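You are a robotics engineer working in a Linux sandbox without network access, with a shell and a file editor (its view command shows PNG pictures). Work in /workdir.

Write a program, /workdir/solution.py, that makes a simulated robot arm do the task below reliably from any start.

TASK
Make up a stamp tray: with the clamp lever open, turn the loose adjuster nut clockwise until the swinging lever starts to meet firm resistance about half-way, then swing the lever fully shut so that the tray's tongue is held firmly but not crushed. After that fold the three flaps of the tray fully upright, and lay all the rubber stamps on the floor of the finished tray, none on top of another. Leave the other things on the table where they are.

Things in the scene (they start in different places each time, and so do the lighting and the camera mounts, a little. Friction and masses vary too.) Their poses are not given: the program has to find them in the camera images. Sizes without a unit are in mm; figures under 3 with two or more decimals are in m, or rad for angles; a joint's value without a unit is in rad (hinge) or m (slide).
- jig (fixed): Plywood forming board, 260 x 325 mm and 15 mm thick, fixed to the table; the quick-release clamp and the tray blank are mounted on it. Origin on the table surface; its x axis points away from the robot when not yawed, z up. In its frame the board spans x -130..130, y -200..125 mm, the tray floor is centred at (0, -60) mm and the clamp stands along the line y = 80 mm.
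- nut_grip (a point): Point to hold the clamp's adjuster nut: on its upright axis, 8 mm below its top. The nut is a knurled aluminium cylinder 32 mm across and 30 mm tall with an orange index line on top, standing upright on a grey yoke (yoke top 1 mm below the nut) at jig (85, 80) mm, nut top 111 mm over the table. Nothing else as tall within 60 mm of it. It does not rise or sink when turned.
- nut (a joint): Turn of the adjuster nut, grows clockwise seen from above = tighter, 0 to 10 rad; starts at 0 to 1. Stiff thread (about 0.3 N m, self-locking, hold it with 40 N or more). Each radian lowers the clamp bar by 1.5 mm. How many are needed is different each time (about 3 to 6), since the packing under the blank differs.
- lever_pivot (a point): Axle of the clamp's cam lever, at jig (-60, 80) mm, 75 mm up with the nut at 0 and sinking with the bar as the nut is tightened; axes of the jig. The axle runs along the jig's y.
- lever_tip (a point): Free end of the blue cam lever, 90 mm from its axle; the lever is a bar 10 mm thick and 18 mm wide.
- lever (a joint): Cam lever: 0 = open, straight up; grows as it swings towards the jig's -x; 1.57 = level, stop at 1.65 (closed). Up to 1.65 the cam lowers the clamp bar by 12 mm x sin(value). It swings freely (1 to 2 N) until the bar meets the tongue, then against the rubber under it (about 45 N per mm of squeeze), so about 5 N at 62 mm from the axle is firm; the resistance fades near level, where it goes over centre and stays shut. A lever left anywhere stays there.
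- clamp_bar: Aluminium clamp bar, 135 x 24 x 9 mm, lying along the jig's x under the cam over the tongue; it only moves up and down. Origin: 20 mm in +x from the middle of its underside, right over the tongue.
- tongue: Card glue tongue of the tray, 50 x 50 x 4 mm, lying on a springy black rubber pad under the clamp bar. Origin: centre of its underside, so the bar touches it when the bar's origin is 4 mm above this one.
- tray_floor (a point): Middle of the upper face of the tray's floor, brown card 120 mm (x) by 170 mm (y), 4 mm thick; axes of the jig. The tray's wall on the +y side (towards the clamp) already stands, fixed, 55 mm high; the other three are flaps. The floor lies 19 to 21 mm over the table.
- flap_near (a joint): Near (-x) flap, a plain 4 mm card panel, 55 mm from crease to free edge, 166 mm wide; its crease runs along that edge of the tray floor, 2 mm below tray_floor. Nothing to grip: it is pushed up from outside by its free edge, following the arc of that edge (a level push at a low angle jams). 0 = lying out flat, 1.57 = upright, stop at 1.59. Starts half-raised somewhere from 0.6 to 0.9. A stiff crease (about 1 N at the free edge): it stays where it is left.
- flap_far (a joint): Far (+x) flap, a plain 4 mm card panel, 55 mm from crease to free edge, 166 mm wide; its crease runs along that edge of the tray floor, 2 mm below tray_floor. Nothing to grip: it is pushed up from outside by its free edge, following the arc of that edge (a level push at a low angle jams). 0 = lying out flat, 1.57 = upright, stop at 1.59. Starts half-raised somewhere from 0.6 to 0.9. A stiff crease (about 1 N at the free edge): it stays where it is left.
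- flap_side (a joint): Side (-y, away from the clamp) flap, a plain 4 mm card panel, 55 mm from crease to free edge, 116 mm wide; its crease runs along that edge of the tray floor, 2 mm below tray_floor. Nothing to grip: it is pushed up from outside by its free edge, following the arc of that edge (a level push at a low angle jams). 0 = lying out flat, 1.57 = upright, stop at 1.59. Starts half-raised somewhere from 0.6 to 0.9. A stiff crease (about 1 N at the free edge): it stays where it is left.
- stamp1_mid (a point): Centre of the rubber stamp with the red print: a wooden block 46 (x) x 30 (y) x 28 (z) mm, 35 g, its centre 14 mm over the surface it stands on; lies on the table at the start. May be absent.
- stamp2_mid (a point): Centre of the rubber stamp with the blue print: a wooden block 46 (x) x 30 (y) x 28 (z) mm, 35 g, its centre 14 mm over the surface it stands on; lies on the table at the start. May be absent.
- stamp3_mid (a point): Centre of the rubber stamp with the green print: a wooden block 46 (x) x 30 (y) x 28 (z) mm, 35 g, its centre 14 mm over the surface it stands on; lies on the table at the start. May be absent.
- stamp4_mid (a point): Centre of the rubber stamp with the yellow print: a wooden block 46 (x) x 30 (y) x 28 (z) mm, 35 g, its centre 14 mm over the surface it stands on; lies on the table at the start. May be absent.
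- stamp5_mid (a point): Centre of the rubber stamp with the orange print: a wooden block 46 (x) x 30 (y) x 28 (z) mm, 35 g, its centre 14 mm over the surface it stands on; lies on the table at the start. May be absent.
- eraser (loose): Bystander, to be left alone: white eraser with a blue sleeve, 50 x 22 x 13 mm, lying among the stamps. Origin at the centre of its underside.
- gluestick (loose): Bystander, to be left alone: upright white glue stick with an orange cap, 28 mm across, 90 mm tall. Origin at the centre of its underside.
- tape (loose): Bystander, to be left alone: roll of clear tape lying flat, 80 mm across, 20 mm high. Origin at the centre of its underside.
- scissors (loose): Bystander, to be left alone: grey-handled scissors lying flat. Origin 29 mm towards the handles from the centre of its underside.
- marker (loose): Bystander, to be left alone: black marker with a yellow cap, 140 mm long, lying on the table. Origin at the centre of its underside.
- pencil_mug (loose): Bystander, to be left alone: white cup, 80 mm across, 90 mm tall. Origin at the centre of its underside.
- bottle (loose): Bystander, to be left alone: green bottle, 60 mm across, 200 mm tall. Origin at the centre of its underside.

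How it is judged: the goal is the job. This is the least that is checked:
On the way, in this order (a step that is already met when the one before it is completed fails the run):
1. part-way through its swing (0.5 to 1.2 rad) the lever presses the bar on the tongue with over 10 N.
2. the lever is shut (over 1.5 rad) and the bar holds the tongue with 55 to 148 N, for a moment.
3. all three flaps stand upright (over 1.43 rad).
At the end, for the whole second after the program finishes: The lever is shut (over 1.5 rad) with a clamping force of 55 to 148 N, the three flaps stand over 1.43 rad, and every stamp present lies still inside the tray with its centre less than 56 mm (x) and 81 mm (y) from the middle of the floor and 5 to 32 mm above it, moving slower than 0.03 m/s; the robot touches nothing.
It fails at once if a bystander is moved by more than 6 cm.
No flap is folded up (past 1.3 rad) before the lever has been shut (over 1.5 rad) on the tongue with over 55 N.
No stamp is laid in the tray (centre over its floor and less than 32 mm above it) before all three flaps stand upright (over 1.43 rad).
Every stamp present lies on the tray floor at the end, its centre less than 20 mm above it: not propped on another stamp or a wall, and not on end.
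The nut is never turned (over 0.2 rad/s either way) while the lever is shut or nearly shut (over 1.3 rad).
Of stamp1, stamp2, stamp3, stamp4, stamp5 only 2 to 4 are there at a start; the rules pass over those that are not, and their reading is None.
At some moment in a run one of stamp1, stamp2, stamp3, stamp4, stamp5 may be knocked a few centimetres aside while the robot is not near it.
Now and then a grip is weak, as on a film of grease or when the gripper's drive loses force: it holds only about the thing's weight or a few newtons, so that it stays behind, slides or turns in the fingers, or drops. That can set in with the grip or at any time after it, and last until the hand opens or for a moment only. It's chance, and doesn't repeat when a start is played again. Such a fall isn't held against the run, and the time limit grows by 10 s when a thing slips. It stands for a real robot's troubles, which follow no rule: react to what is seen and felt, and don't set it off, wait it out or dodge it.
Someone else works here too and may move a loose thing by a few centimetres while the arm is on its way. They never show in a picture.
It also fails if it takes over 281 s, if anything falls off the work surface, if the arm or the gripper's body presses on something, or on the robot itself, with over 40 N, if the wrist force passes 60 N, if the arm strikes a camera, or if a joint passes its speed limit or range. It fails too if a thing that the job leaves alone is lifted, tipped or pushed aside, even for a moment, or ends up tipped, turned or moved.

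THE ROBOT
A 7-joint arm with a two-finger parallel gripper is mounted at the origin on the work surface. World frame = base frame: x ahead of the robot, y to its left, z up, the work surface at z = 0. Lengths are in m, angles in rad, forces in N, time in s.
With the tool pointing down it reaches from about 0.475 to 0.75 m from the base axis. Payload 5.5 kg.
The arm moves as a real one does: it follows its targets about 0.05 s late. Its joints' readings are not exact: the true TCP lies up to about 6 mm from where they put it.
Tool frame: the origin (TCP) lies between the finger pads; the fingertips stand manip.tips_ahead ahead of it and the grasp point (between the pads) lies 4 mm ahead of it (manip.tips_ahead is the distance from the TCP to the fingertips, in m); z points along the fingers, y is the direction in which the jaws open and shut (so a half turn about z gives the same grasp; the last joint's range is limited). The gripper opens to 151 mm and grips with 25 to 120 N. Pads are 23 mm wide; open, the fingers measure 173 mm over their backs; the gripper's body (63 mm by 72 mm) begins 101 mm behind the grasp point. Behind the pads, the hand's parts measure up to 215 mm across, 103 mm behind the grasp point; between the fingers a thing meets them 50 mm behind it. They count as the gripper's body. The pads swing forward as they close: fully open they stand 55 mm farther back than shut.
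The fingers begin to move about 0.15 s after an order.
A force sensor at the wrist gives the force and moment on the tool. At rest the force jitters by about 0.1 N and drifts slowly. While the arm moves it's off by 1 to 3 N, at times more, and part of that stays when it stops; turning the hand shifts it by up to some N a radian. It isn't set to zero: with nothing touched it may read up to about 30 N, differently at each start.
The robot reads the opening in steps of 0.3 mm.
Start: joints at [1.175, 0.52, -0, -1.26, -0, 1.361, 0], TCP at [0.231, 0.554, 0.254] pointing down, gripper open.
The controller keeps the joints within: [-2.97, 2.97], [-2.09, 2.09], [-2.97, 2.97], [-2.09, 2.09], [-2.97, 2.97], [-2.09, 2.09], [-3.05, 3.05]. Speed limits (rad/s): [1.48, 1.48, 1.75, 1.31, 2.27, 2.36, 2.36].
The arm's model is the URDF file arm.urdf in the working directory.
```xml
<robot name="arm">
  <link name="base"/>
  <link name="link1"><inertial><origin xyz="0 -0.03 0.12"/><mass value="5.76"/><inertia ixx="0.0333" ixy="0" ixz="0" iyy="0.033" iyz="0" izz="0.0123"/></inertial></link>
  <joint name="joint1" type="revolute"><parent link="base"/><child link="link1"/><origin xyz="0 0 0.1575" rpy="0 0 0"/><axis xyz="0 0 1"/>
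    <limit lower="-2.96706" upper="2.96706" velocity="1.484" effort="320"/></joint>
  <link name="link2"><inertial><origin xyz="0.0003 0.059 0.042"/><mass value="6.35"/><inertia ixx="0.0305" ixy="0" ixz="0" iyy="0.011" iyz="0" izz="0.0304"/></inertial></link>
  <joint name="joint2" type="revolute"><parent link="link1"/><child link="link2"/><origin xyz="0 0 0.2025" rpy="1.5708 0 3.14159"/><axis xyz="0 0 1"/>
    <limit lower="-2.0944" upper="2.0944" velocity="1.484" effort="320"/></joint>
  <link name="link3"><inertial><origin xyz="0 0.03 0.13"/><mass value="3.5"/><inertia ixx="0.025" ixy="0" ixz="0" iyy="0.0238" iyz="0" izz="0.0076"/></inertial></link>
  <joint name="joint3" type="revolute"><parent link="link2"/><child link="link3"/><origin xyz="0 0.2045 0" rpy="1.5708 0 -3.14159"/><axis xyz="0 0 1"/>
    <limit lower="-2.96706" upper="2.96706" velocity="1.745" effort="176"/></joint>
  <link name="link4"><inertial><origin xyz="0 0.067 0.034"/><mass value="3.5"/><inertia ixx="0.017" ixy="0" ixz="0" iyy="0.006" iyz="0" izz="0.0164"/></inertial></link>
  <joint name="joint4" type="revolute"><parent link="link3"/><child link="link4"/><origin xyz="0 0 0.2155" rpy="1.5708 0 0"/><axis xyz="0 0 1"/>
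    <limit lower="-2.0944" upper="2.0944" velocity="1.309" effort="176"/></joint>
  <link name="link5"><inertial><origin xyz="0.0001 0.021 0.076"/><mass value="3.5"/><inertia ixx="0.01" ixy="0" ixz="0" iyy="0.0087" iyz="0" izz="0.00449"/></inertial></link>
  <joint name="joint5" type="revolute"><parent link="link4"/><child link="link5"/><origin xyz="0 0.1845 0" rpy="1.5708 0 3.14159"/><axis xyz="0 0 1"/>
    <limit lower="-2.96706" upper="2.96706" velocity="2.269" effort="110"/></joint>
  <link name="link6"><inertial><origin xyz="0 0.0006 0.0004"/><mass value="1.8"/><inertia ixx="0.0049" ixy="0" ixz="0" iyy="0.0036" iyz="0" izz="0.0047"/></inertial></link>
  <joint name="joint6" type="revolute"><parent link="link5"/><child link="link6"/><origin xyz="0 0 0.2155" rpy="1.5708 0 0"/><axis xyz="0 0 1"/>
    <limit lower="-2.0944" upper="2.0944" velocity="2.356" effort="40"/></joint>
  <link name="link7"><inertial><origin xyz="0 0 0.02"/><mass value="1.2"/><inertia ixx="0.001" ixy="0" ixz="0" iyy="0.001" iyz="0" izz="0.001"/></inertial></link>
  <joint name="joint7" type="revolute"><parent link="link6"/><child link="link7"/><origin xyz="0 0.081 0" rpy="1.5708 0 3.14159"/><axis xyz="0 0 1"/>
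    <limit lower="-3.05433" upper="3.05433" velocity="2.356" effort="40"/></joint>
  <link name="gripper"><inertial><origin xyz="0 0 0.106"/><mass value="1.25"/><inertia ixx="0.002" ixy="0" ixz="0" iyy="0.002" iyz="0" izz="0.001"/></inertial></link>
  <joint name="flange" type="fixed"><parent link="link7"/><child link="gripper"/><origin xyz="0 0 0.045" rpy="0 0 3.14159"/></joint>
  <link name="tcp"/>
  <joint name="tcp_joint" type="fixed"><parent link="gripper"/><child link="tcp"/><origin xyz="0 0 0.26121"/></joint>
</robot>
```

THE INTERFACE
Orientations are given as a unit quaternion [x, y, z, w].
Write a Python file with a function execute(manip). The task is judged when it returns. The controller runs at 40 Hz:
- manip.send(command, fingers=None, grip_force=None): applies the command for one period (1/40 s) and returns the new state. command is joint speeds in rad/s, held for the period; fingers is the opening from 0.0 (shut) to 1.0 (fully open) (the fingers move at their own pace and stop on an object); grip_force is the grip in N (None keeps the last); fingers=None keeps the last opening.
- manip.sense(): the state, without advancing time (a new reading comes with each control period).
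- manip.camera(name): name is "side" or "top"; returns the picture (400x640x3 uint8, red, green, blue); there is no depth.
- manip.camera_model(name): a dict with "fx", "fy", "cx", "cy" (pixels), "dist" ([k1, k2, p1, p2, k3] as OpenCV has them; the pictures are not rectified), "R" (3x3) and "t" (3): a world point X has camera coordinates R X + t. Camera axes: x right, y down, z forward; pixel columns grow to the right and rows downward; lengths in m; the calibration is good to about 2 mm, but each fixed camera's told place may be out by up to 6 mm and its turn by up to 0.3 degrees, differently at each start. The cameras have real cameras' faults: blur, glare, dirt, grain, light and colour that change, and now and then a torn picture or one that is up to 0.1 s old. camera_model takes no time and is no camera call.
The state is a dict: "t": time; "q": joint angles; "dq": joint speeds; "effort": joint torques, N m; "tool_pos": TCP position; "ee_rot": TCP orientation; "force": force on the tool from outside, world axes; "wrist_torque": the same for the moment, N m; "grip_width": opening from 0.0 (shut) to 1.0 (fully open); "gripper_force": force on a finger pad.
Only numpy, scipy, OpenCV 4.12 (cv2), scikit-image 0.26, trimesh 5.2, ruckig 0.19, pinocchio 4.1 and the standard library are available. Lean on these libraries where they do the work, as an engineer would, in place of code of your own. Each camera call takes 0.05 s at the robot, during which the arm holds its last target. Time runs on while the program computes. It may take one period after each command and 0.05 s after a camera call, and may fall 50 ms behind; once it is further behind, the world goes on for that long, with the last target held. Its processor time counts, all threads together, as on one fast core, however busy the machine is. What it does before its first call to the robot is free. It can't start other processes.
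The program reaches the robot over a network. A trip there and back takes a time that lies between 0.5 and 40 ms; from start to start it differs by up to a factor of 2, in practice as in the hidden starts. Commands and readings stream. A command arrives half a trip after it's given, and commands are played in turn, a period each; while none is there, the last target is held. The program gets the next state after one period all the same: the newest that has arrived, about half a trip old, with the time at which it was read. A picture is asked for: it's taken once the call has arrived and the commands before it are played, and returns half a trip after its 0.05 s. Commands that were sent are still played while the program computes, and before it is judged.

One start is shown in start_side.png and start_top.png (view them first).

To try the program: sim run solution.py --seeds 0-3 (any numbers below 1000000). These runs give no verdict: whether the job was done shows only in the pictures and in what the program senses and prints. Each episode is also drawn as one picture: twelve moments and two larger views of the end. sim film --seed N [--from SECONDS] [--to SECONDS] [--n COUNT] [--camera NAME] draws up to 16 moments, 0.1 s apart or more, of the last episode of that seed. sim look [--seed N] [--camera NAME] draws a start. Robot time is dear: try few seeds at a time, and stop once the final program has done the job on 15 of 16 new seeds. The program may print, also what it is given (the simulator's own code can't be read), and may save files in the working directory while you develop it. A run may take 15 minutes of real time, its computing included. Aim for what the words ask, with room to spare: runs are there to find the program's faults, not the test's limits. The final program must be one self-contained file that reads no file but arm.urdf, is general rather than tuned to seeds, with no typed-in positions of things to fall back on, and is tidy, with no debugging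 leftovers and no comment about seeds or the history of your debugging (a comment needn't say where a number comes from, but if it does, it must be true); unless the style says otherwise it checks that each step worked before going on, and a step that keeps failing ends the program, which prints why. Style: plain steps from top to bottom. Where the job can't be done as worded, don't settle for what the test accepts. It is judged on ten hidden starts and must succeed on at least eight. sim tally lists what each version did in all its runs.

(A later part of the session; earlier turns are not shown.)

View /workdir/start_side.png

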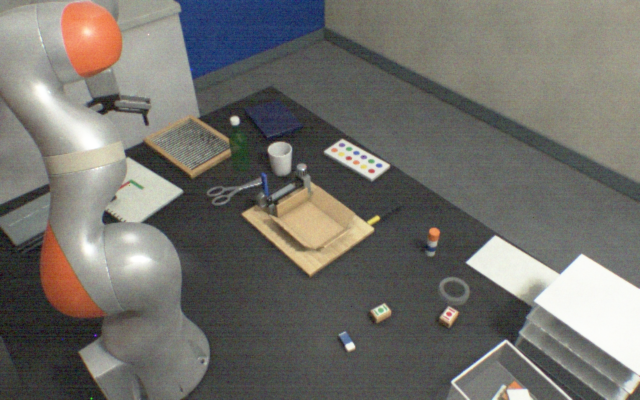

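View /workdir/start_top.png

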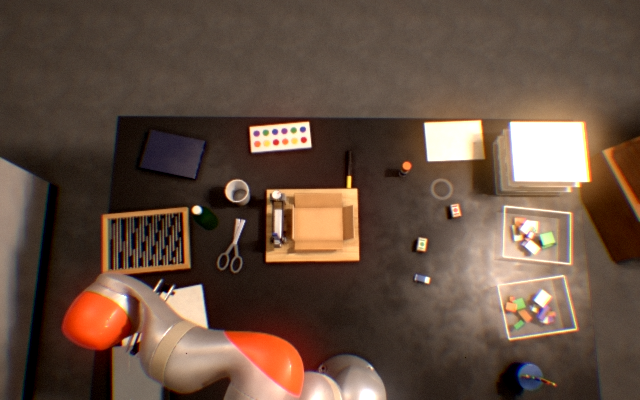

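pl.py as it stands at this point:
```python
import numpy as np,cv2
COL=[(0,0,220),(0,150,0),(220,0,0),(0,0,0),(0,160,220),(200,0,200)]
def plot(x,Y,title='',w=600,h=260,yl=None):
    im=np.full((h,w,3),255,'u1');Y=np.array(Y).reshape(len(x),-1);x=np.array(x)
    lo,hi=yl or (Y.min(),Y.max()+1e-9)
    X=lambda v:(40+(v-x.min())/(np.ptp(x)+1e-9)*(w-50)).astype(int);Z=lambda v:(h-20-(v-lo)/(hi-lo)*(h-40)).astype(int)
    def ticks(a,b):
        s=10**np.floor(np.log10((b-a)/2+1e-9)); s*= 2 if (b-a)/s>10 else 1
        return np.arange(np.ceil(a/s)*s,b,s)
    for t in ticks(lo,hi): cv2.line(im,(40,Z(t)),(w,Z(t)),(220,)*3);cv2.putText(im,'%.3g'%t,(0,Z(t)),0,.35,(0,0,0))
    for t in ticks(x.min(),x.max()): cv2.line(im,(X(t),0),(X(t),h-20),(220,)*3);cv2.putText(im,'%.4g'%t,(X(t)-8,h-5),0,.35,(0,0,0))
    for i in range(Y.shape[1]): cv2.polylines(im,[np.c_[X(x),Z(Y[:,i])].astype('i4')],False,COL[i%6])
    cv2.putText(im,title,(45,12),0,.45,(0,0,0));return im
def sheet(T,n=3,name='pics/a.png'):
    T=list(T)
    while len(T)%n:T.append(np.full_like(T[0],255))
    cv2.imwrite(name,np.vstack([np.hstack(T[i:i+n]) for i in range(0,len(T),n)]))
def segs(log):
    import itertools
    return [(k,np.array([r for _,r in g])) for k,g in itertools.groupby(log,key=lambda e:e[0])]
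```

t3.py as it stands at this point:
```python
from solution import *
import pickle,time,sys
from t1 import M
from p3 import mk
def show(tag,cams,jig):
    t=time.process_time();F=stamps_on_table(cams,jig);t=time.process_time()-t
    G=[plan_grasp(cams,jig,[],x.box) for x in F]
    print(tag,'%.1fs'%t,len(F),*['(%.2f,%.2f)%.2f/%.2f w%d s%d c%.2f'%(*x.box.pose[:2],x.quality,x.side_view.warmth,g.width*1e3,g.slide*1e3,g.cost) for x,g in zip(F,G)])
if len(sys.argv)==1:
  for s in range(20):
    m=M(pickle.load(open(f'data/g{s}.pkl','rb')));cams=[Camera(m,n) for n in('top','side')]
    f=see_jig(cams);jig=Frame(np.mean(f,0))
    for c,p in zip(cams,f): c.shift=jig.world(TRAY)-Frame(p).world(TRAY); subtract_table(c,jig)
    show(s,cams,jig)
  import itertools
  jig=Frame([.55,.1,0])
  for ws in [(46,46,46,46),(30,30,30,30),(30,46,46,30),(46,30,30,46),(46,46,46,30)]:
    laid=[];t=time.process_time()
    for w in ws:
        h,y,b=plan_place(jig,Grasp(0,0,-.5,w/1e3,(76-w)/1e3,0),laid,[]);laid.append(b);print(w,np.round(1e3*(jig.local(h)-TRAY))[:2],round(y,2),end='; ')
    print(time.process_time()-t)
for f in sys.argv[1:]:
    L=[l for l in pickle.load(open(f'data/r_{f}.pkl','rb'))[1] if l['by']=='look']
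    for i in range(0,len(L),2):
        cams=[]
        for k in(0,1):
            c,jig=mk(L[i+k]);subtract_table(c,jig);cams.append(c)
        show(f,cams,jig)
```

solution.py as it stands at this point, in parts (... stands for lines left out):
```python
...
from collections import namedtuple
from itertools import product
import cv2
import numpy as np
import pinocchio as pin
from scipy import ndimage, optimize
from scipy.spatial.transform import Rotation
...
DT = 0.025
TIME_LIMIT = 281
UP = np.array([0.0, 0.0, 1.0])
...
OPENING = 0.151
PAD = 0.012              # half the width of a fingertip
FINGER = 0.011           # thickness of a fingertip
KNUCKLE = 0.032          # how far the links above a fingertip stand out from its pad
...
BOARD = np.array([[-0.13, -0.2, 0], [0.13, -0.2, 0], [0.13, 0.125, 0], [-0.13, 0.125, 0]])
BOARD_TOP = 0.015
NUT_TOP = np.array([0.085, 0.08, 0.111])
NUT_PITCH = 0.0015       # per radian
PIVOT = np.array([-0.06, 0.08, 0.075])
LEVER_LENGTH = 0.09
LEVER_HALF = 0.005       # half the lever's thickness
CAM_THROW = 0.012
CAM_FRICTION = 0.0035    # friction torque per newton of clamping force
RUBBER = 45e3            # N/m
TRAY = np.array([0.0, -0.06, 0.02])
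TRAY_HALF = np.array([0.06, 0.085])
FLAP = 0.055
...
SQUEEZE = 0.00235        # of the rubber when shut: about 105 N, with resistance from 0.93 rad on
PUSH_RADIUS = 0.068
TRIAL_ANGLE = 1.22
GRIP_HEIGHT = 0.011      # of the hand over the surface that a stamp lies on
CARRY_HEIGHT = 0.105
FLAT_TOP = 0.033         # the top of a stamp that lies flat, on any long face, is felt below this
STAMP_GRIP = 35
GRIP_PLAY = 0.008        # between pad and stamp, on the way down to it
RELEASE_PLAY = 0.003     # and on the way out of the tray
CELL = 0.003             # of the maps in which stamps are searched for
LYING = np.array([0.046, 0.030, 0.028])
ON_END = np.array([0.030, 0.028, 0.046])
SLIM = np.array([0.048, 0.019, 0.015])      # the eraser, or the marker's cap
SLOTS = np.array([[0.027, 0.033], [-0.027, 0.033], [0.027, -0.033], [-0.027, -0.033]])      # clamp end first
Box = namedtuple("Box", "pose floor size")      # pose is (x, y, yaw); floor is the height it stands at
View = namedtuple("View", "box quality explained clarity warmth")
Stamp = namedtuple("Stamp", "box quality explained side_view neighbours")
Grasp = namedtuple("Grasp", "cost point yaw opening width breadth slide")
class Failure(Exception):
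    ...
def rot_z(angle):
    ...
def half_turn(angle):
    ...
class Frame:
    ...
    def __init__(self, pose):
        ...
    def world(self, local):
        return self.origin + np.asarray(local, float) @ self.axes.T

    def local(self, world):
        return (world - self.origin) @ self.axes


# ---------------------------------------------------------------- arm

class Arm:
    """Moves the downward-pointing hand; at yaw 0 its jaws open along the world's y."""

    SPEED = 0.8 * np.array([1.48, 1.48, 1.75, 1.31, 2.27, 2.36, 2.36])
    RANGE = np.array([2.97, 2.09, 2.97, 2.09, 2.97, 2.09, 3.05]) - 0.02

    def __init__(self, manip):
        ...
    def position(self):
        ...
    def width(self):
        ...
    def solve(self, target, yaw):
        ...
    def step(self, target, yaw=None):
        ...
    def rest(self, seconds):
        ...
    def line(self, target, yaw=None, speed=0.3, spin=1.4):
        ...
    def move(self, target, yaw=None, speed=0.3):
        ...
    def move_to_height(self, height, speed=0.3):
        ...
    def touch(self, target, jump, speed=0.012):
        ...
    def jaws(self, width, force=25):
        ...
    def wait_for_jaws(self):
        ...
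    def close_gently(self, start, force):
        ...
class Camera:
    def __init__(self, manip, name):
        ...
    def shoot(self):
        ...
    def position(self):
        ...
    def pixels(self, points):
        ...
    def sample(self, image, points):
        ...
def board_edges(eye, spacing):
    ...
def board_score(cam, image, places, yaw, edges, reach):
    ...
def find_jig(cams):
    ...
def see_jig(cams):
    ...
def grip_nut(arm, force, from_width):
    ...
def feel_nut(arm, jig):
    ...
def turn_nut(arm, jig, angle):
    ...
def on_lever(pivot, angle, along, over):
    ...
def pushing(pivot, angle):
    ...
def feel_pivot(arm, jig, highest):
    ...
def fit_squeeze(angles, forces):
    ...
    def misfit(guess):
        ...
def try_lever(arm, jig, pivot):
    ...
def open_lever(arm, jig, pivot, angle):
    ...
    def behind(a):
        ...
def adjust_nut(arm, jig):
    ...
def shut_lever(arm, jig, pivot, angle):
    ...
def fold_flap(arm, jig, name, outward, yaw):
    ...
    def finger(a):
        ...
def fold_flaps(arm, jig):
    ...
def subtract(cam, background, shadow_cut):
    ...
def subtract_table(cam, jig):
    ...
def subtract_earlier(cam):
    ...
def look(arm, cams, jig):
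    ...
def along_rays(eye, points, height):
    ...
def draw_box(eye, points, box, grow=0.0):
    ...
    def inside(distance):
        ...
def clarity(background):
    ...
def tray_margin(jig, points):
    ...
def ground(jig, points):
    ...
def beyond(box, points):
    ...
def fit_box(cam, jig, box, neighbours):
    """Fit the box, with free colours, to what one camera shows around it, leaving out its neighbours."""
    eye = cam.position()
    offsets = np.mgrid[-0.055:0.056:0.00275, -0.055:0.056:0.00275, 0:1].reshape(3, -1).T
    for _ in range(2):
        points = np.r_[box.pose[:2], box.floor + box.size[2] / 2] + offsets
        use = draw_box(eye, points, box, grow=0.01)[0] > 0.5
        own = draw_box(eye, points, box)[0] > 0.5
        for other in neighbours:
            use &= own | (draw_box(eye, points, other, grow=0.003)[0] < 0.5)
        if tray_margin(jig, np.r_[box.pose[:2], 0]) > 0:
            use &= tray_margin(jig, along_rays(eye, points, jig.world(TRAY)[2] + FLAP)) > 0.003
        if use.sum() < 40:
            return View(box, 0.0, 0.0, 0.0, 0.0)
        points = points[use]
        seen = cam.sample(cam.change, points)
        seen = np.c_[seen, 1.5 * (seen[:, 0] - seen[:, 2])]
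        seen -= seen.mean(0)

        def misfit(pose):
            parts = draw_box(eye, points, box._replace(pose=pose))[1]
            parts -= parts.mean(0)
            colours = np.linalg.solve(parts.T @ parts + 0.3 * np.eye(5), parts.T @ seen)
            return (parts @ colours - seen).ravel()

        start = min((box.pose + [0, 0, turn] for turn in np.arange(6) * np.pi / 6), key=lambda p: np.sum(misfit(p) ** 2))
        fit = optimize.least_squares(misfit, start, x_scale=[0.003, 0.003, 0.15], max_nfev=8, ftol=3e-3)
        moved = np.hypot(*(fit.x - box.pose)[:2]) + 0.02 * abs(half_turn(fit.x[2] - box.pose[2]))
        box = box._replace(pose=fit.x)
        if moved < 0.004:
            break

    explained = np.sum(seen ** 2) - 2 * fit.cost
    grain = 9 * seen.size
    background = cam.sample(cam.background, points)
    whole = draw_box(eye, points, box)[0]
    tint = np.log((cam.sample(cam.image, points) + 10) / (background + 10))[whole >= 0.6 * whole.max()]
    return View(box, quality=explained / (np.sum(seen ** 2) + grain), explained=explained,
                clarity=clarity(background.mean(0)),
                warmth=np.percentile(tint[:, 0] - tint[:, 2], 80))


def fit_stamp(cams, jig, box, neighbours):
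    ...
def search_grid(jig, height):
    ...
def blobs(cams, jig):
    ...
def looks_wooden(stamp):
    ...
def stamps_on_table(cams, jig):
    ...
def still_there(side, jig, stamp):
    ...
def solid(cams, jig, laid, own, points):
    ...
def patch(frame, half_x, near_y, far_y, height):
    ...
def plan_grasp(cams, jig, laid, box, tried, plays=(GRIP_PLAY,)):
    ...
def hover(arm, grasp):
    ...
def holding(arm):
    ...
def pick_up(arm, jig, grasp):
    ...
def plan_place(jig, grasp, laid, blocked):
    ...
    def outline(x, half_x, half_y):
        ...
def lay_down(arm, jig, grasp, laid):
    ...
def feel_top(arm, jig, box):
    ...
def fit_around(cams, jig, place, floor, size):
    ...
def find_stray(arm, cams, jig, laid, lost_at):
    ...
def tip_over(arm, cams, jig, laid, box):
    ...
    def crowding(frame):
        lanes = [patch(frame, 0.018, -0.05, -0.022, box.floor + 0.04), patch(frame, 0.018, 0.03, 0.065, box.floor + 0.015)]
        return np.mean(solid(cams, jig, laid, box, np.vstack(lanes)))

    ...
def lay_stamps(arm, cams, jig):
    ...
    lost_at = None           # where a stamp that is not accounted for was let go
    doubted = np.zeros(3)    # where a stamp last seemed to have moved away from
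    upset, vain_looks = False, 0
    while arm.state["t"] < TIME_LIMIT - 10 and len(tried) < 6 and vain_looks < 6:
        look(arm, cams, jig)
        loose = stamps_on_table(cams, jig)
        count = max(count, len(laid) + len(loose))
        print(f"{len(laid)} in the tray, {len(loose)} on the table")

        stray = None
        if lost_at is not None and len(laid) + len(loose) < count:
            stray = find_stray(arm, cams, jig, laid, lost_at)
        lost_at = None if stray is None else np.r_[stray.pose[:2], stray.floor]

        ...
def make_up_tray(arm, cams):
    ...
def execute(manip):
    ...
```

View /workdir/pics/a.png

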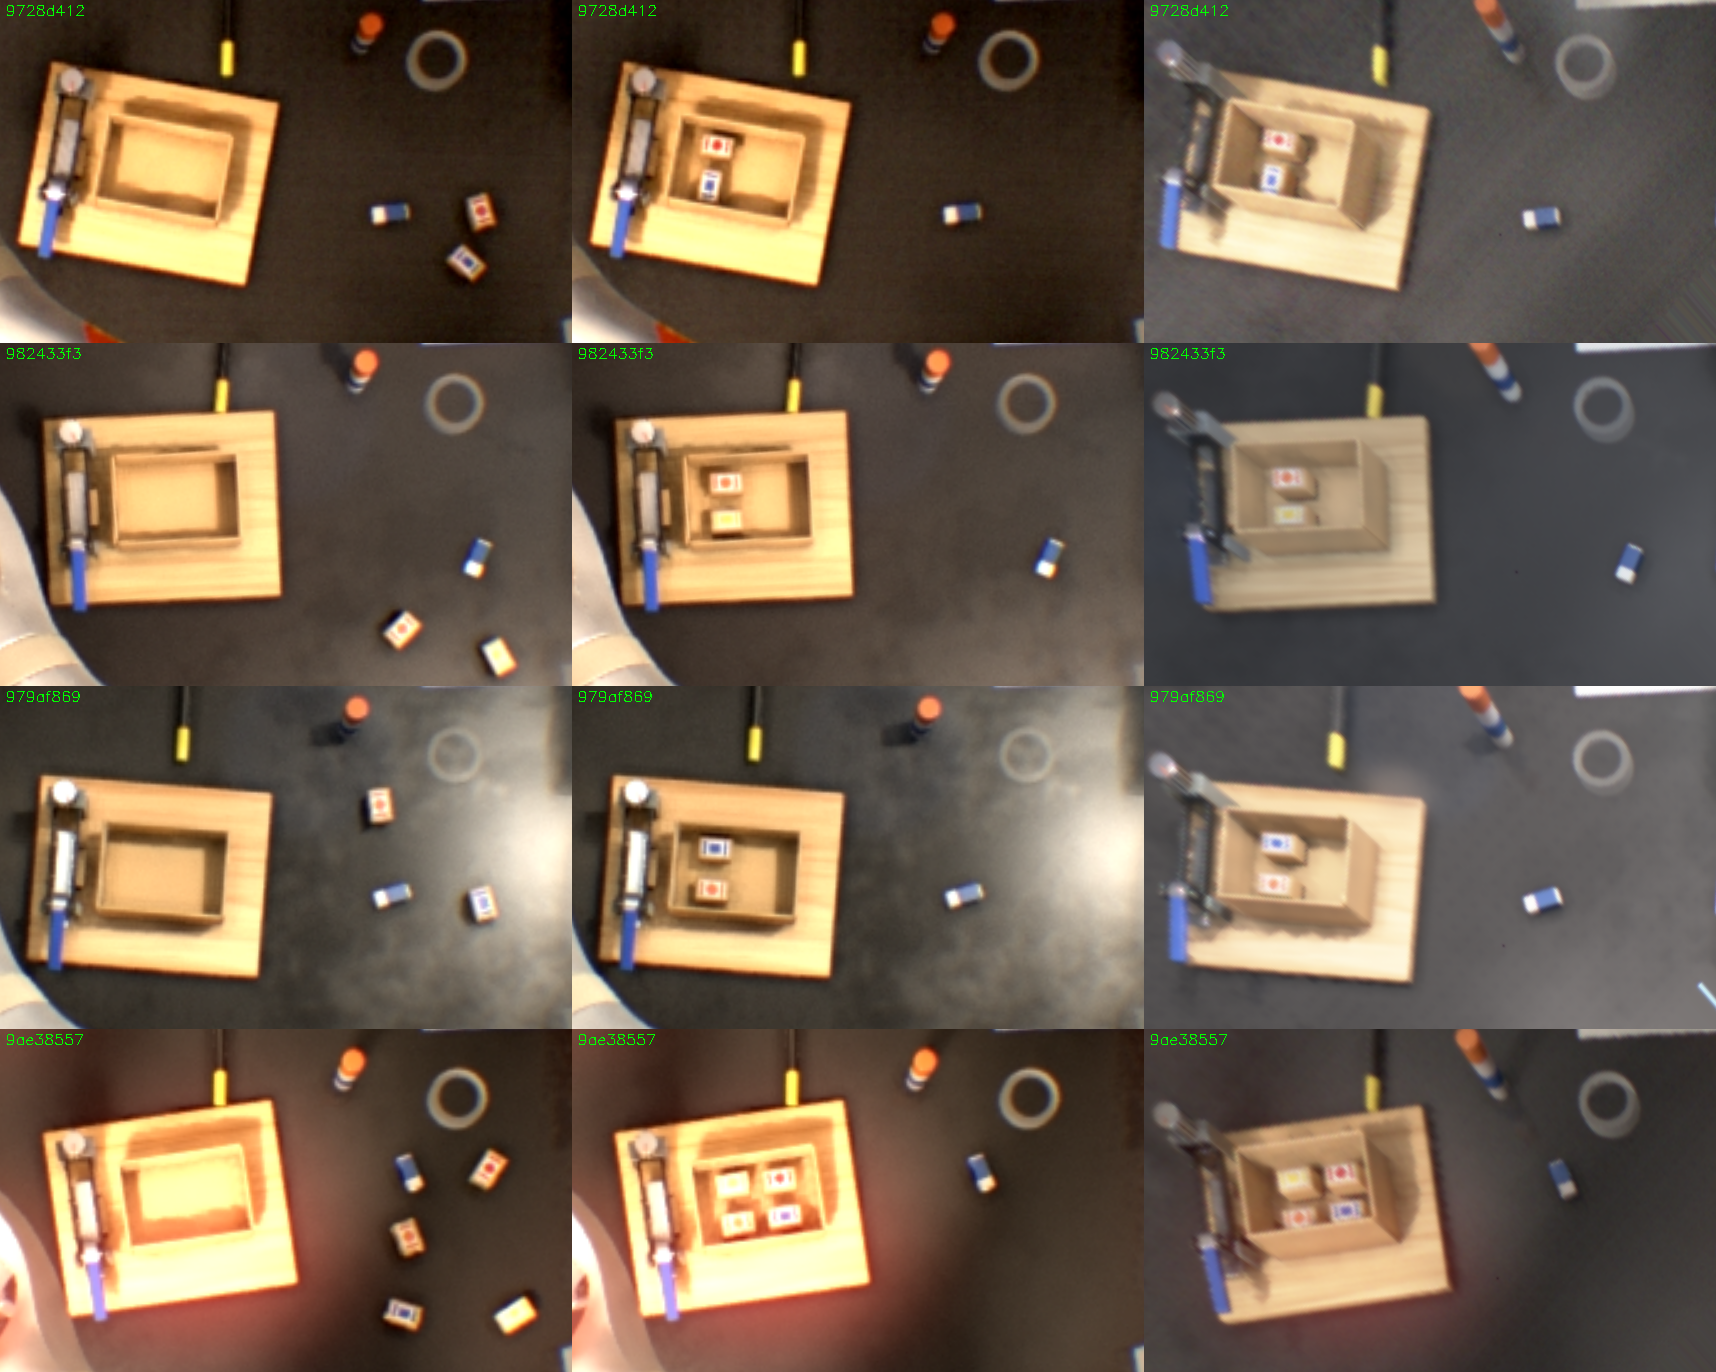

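```bash
cd /workdir; python - <<'E'
s=open('solution.py').read()
def rep(a,b):
    global s
    assert a in s,a
    s=s.replace(a,b)
rep('''        if use.sum() < 40:
''','''        uv = cam.pixels(points)
        in_frame = np.all((uv >= 0) & (uv < cam.image.shape[1::-1]), axis=1)
        use &= in_frame
        if use.sum() < 40 or np.mean(in_frame[own]) < 0.8:
''')
rep('''        start = min((box.pose + [0, 0, turn] for turn in np.arange(6) * np.pi / 6), key=lambda p: np.sum(misfit(p) ** 2))
''','''        start = min((box.pose + [0, 0, k * np.pi / 6] for k in range(6)), key=lambda p: np.sum(misfit(p) ** 2))
''')
rep('''        lanes = [patch(frame, 0.018, -0.05, -0.022, box.floor + 0.04), patch(frame, 0.018, 0.03, 0.065, box.floor + 0.015)]
        return np.mean(solid(cams, jig, laid, box, np.vstack(lanes)))
''','''        for_finger = patch(frame, 0.018, -0.05, -0.022, box.floor + 0.04)
        for_stamp = patch(frame, 0.018, 0.03, 0.065, box.floor + 0.015)
        return np.mean(solid(cams, jig, laid, box, np.vstack([for_finger, for_stamp])))
''')
rep("# ---------------------------------------------------------------- arm\n","# ---------------------------------------------------------------- arm\n")
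open('solution.py','w').write(s)
s=open('t3.py').read().replace("[],x.box)","[],x.box,[])");s=s[:s.index("  import itertools")];open('t3.py','w').write(s)
E
OMP_NUM_THREADS=1 python t3.py | cut -d' ' -f1,3 | tr '\n' ';'; echo; md5sum solution.py
sim run solution.py --seeds 200-207 | tee f1.txt | grep -v -e 'in the tray,' -e drawn
```

```text
0 2;1 2;2 2;3 2;4 4;5 2;6 3;7 2;8 4;9 2;10 3;11 4;12 3;13 2;14 2;15 3;16 4;17 4;18 4;19 4;
cb9cd417cc5cc2a3f86f9e0eef9acecd  solution.py
seed 200: ran (164.19 s, 3.29 s of it while the program computed)
  peaks (forces smoothed over 0.04 s; joint_speed as a share of its limit): {'wrist_N': 23.81, 'joint_speed': 0.78}
  printed:
    nut at about 2.70 rad: resistance from 1.09 rad on, for about 61 N when shut
    nut at about 3.39 rad: resistance from 0.93 rad on, for about 106 N when shut
    lever shut, its stop felt 1.1 mm above the axle
    near flap upright, its stop felt -1.4 mm from where expected
    far flap upright, its stop felt +1.9 mm from where expected
    side flap upright, its stop felt +2.1 mm from where expected
    the grip is weak
    the grip is weak
    the grip is weak
    the tray is made up
seed 201: ran (139.42 s, 3.5 s of it while the program computed)
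  peaks (forces smoothed over 0.04 s; joint_speed as a share of its limit): {'wrist_N': 23.53, 'joint_speed': 0.78}; upsets: ['stamp3 knocked at 10.8 s']
  printed:
    nut at about 3.12 rad: resistance from 0.91 rad on, for about 114 N when shut
    lever shut, its stop felt 1.1 mm above the axle
    near flap upright, its stop felt -1.2 mm from where expected
    far flap upright, its stop felt +1.7 mm from where expected
    side flap upright, its stop felt +1.8 mm from where expected
    the grip is weak
    the tray is made up
seed 202: ran (95.28 s, 1.88 s of it while the program computed)
  peaks (forces smoothed over 0.04 s; joint_speed as a share of its limit): {'wrist_N': 19.76, 'joint_speed': 0.79}; upsets: ['stamp4 knocked at 33.7 s']
  printed:
    nut at about 3.27 rad: resistance from 0.97 rad on, for about 95 N when shut
    lever shut, its stop felt 1.2 mm above the axle
    near flap upright, its stop felt -1.2 mm from where expected
    far flap upright, its stop felt +1.6 mm from where expected
    side flap upright, its stop felt +2.2 mm from where expected
    the tray is made up
seed 203: ran (112.95 s, 1.8 s of it while the program computed)
  peaks (forces smoothed over 0.04 s; joint_speed as a share of its limit): {'wrist_N': 22.14, 'joint_speed': 0.79}; upsets: ['stamp4 knocked at 14.7 s', 'stamp1 was moved 23 mm at 63.8 s']
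  printed:
    nut at about 2.72 rad: resistance from 1.04 rad on, for about 74 N when shut
    nut at about 3.25 rad: resistance from 0.95 rad on, for about 102 N when shut
    lever shut, its stop felt 1.1 mm above the axle
    near flap upright, its stop felt -1.1 mm from where expected
    far flap upright, its stop felt +1.5 mm from where expected
    side flap upright, its stop felt +1.8 mm from where expected
    the tray is made up
seed 204: ran (160.87 s, 4.01 s of it while the program computed)
  peaks (forces smoothed over 0.04 s; joint_speed as a share of its limit): {'wrist_N': 20.95, 'joint_speed': 0.78}; upsets: ['stamp1 knocked at 23.8 s']
  printed:
    nut at about 2.65 rad: the lever swings freely
    nut at about 3.98 rad: resistance from 0.94 rad on, for about 104 N when shut
    lever shut, its stop felt 1.1 mm above the axle
    near flap upright, its stop felt -1.3 mm from where expected
    far flap upright, its stop felt +1.6 mm from where expected
    side flap upright, its stop felt +2.0 mm from where expected
    the grip is weak
    the tray is made up
seed 205: ran (138.55 s, 2.76 s of it while the program computed)
  peaks (forces smoothed over 0.04 s; joint_speed as a share of its limit): {'wrist_N': 20.64, 'joint_speed': 0.78}; upsets: ['stamp3 knocked at 13.4 s', 'stamp3 was moved 21 mm at 91.9 s']
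  printed:
    nut at about 2.47 rad: the lever swings freely
    nut at about 3.80 rad: resistance from 0.86 rad on, for about 129 N when shut
    nut at about 3.54 rad: resistance from 0.93 rad on, for about 107 N when shut
    lever shut, its stop felt 1.2 mm above the axle
    near flap upright, its stop felt -1.1 mm from where expected
    far flap upright, its stop felt +1.5 mm from where expected
    side flap upright, its stop felt +1.8 mm from where expected
    the stamp seems to have moved
    the tray is made up
seed 206: ran (153.05 s, 3.25 s of it while the program computed)
  peaks (forces smoothed over 0.04 s; joint_speed as a share of its limit): {'wrist_N': 22.15, 'joint_speed': 0.79}; upsets: ['stamp3 knocked at 59.9 s', 'stamp1 was moved 22 mm at 73.3 s']
  printed:
    nut at about 3.24 rad: resistance from 0.89 rad on, for about 122 N when shut
    nut at about 2.95 rad: resistance from 0.94 rad on, for about 103 N when shut
    lever shut, its stop felt 1.0 mm above the axle
    near flap upright, its stop felt -1.5 mm from where expected
    far flap upright, its stop felt +1.9 mm from where expected
    side flap upright, its stop felt +2.2 mm from where expected
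    the tray is made up
seed 207: ran (133.73 s, 2.9 s of it while the program computed)
  peaks (forces smoothed over 0.04 s; joint_speed as a share of its limit): {'wrist_N': 24.06, 'joint_speed': 0.78}; upsets: ['stamp3 knocked at 46.0 s', 'stamp1 was moved 16 mm at 72.9 s']
  printed:
    nut at about 2.68 rad: resistance from 1.01 rad on, for about 83 N when shut
    nut at about 3.00 rad: resistance from 0.93 rad on, for about 106 N when shut
    lever shut, its stop felt 1.1 mm above the axle
    near flap upright, its stop felt -0.8 mm from where expected
    far flap upright, its stop felt +1.2 mm from where expected
    side flap upright, its stop felt +2.0 mm from where expected
    the tray is made up
8 run
```

```bash
cd /workdir; sim run solution.py --seeds 208-215 | tee f2.txt | grep -v -e 'in the tray,' -e drawn -e 'flap upright'; grep -h 'flap upright' f1.txt f2.txt | awk '{print $7}' | sort -n | sed -n '1p;$p'
cat > p5.py <<'E'
import cv2,glob,sys,subprocess,numpy as np
from pl import sheet
V=[]
for s in range(int(sys.argv[1]),int(sys.argv[2])+1):
    subprocess.run(['sim','look','--seed',str(s),'--camera','top'],capture_output=True)
    a=cv2.imread(f'pics/look_{s}.png');f=cv2.imread(sorted(glob.glob(f'pics/film_*_{s}.png'))[-1])
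    a=cv2.resize(a[130:310,220:500],(476,306),interpolation=cv2.INTER_CUBIC);cv2.putText(a,str(s),(5,20),0,.7,(0,255,0),2)
    V+=[a,cv2.resize(f[675+135:675+325,185:480],(476,306),interpolation=cv2.INTER_CUBIC)]
sheet(V,4,sys.argv[3])
E
python p5.py 200 207 pics/a.png; python p5.py 208 215 pics/b.png
```

View /workdir/pics/a.png

View /workdir/pics/b.png

```text
seed 208: ran (135.02 s, 2.69 s of it while the program computed)
  peaks (forces smoothed over 0.04 s; joint_speed as a share of its limit): {'wrist_N': 23.13, 'joint_speed': 0.78}; upsets: ['stamp2 knocked at 31.3 s']
  printed:
    nut at about 2.70 rad: resistance from 1.14 rad on, for about 49 N when shut
    nut at about 3.57 rad: resistance from 0.93 rad on, for about 108 N when shut
    lever shut, its stop felt 1.1 mm above the axle
    the tray is made up
seed 209: ran (136.96 s, 4.39 s of it while the program computed)
  peaks (forces smoothed over 0.04 s; joint_speed as a share of its limit): {'wrist_N': 23.73, 'joint_speed': 0.78}
  printed:
    nut at about 3.08 rad: resistance from 0.94 rad on, for about 103 N when shut
    lever shut, its stop felt 1.1 mm above the axle
    the tray is made up
seed 210: ran (112.41 s, 1.92 s of it while the program computed)
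  peaks (forces smoothed over 0.04 s; joint_speed as a share of its limit): {'wrist_N': 23.21, 'joint_speed': 0.78}; upsets: ['stamp1 knocked at 42.3 s', 'stamp1 was moved 23 mm at 63.9 s']
  printed:
    nut at about 2.85 rad: resistance from 1.11 rad on, for about 57 N when shut
    nut at about 3.55 rad: resistance from 0.94 rad on, for about 105 N when shut
    lever shut, its stop felt 1.1 mm above the axle
    the tray is made up
seed 211: ran (120.92 s, 3.19 s of it while the program computed)
  peaks (forces smoothed over 0.04 s; joint_speed as a share of its limit): {'wrist_N': 22.8, 'joint_speed': 0.78}; upsets: ['stamp3 knocked at 28.1 s', 'stamp1 was moved 22 mm at 55.4 s']
  printed:
    nut at about 2.91 rad: resistance from 0.93 rad on, for about 107 N when shut
    lever shut, its stop felt 1.0 mm above the axle
    the stamp seems to have moved
    the tray is made up
seed 212: ran (182.02 s, 4.73 s of it while the program computed)
  peaks (forces smoothed over 0.04 s; joint_speed as a share of its limit): {'wrist_N': 26.18, 'joint_speed': 0.78}
  printed:
    nut at about 3.06 rad: resistance from 0.89 rad on, for about 121 N when shut
    lever shut, its stop felt 1.2 mm above the axle
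    the grip is weak
    the stamp did not sit in the fingers as planned
    it lies flat in the tray
    the grip is weak
    the tray is made up
seed 213: ran (155.86 s, 3.54 s of it while the program computed)
  peaks (forces smoothed over 0.04 s; joint_speed as a share of its limit): {'wrist_N': 23.25, 'joint_speed': 0.78}
  printed:
    nut at about 2.45 rad: resistance from 1.05 rad on, for about 72 N when shut
    nut at about 2.95 rad: resistance from 0.94 rad on, for about 105 N when shut
    lever shut, its stop felt 1.1 mm above the axle
    the grip is weak
    the tray is made up
seed 214: ran (133.12 s, 2.92 s of it while the program computed)
  peaks (forces smoothed over 0.04 s; joint_speed as a share of its limit): {'wrist_N': 20.36, 'joint_speed': 0.79}; upsets: ['stamp5 knocked at 21.9 s', 'stamp1 was moved 24 mm at 63.7 s']
  printed:
    nut at about 2.33 rad: resistance from 1.04 rad on, for about 75 N when shut
    nut at about 2.83 rad: resistance from 0.93 rad on, for about 106 N when shut
    lever shut, its stop felt 1.2 mm above the axle
    the tray is made up
seed 215: ran (144.87 s, 5.05 s of it while the program computed)
  peaks (forces smoothed over 0.04 s; joint_speed as a share of its limit): {'wrist_N': 20.88, 'joint_speed': 0.78}; upsets: ['stamp1 knocked at 55.4 s', 'stamp1 was moved 25 mm at 55.9 s']
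  printed:
    nut at about 3.30 rad: resistance from 0.89 rad on, for about 119 N when shut
    lever shut, its stop felt 1.2 mm above the axle
    the stamp seems to have moved
    the tray is made up
8 run
-1.6
+2.6
[ WARN:0@0.904] global loadsave.cpp:275 findDecoder imread_('pics/look_200.png'): can't open/read file: check file path/integrity
Traceback (most recent call last):
  File "/workdir/p5.py", line 7, in <module>
    a=cv2.resize(a[130:310,220:500],(476,306),interpolation=cv2.INTER_CUBIC);cv2.putText(a,str(s),(5,20),0,.7,(0,255,0),2)
                 ~^^^^^^^^^^^^^^^^^
TypeError: 'NoneType' object is not subscriptable
[ WARN:0@0.954] global loadsave.cpp:275 findDecoder imread_('pics/look_208.png'): can't open/read file: check file path/integrity
Traceback (most recent call last):
  File "/workdir/p5.py", line 7, in <module>
    a=cv2.resize(a[130:310,220:500],(476,306),interpolation=cv2.INTER_CUBIC);cv2.putText(a,str(s),(5,20),0,.7,(0,255,0),2)
                 ~^^^^^^^^^^^^^^^^^
TypeError: 'NoneType' object is not subscriptable
```

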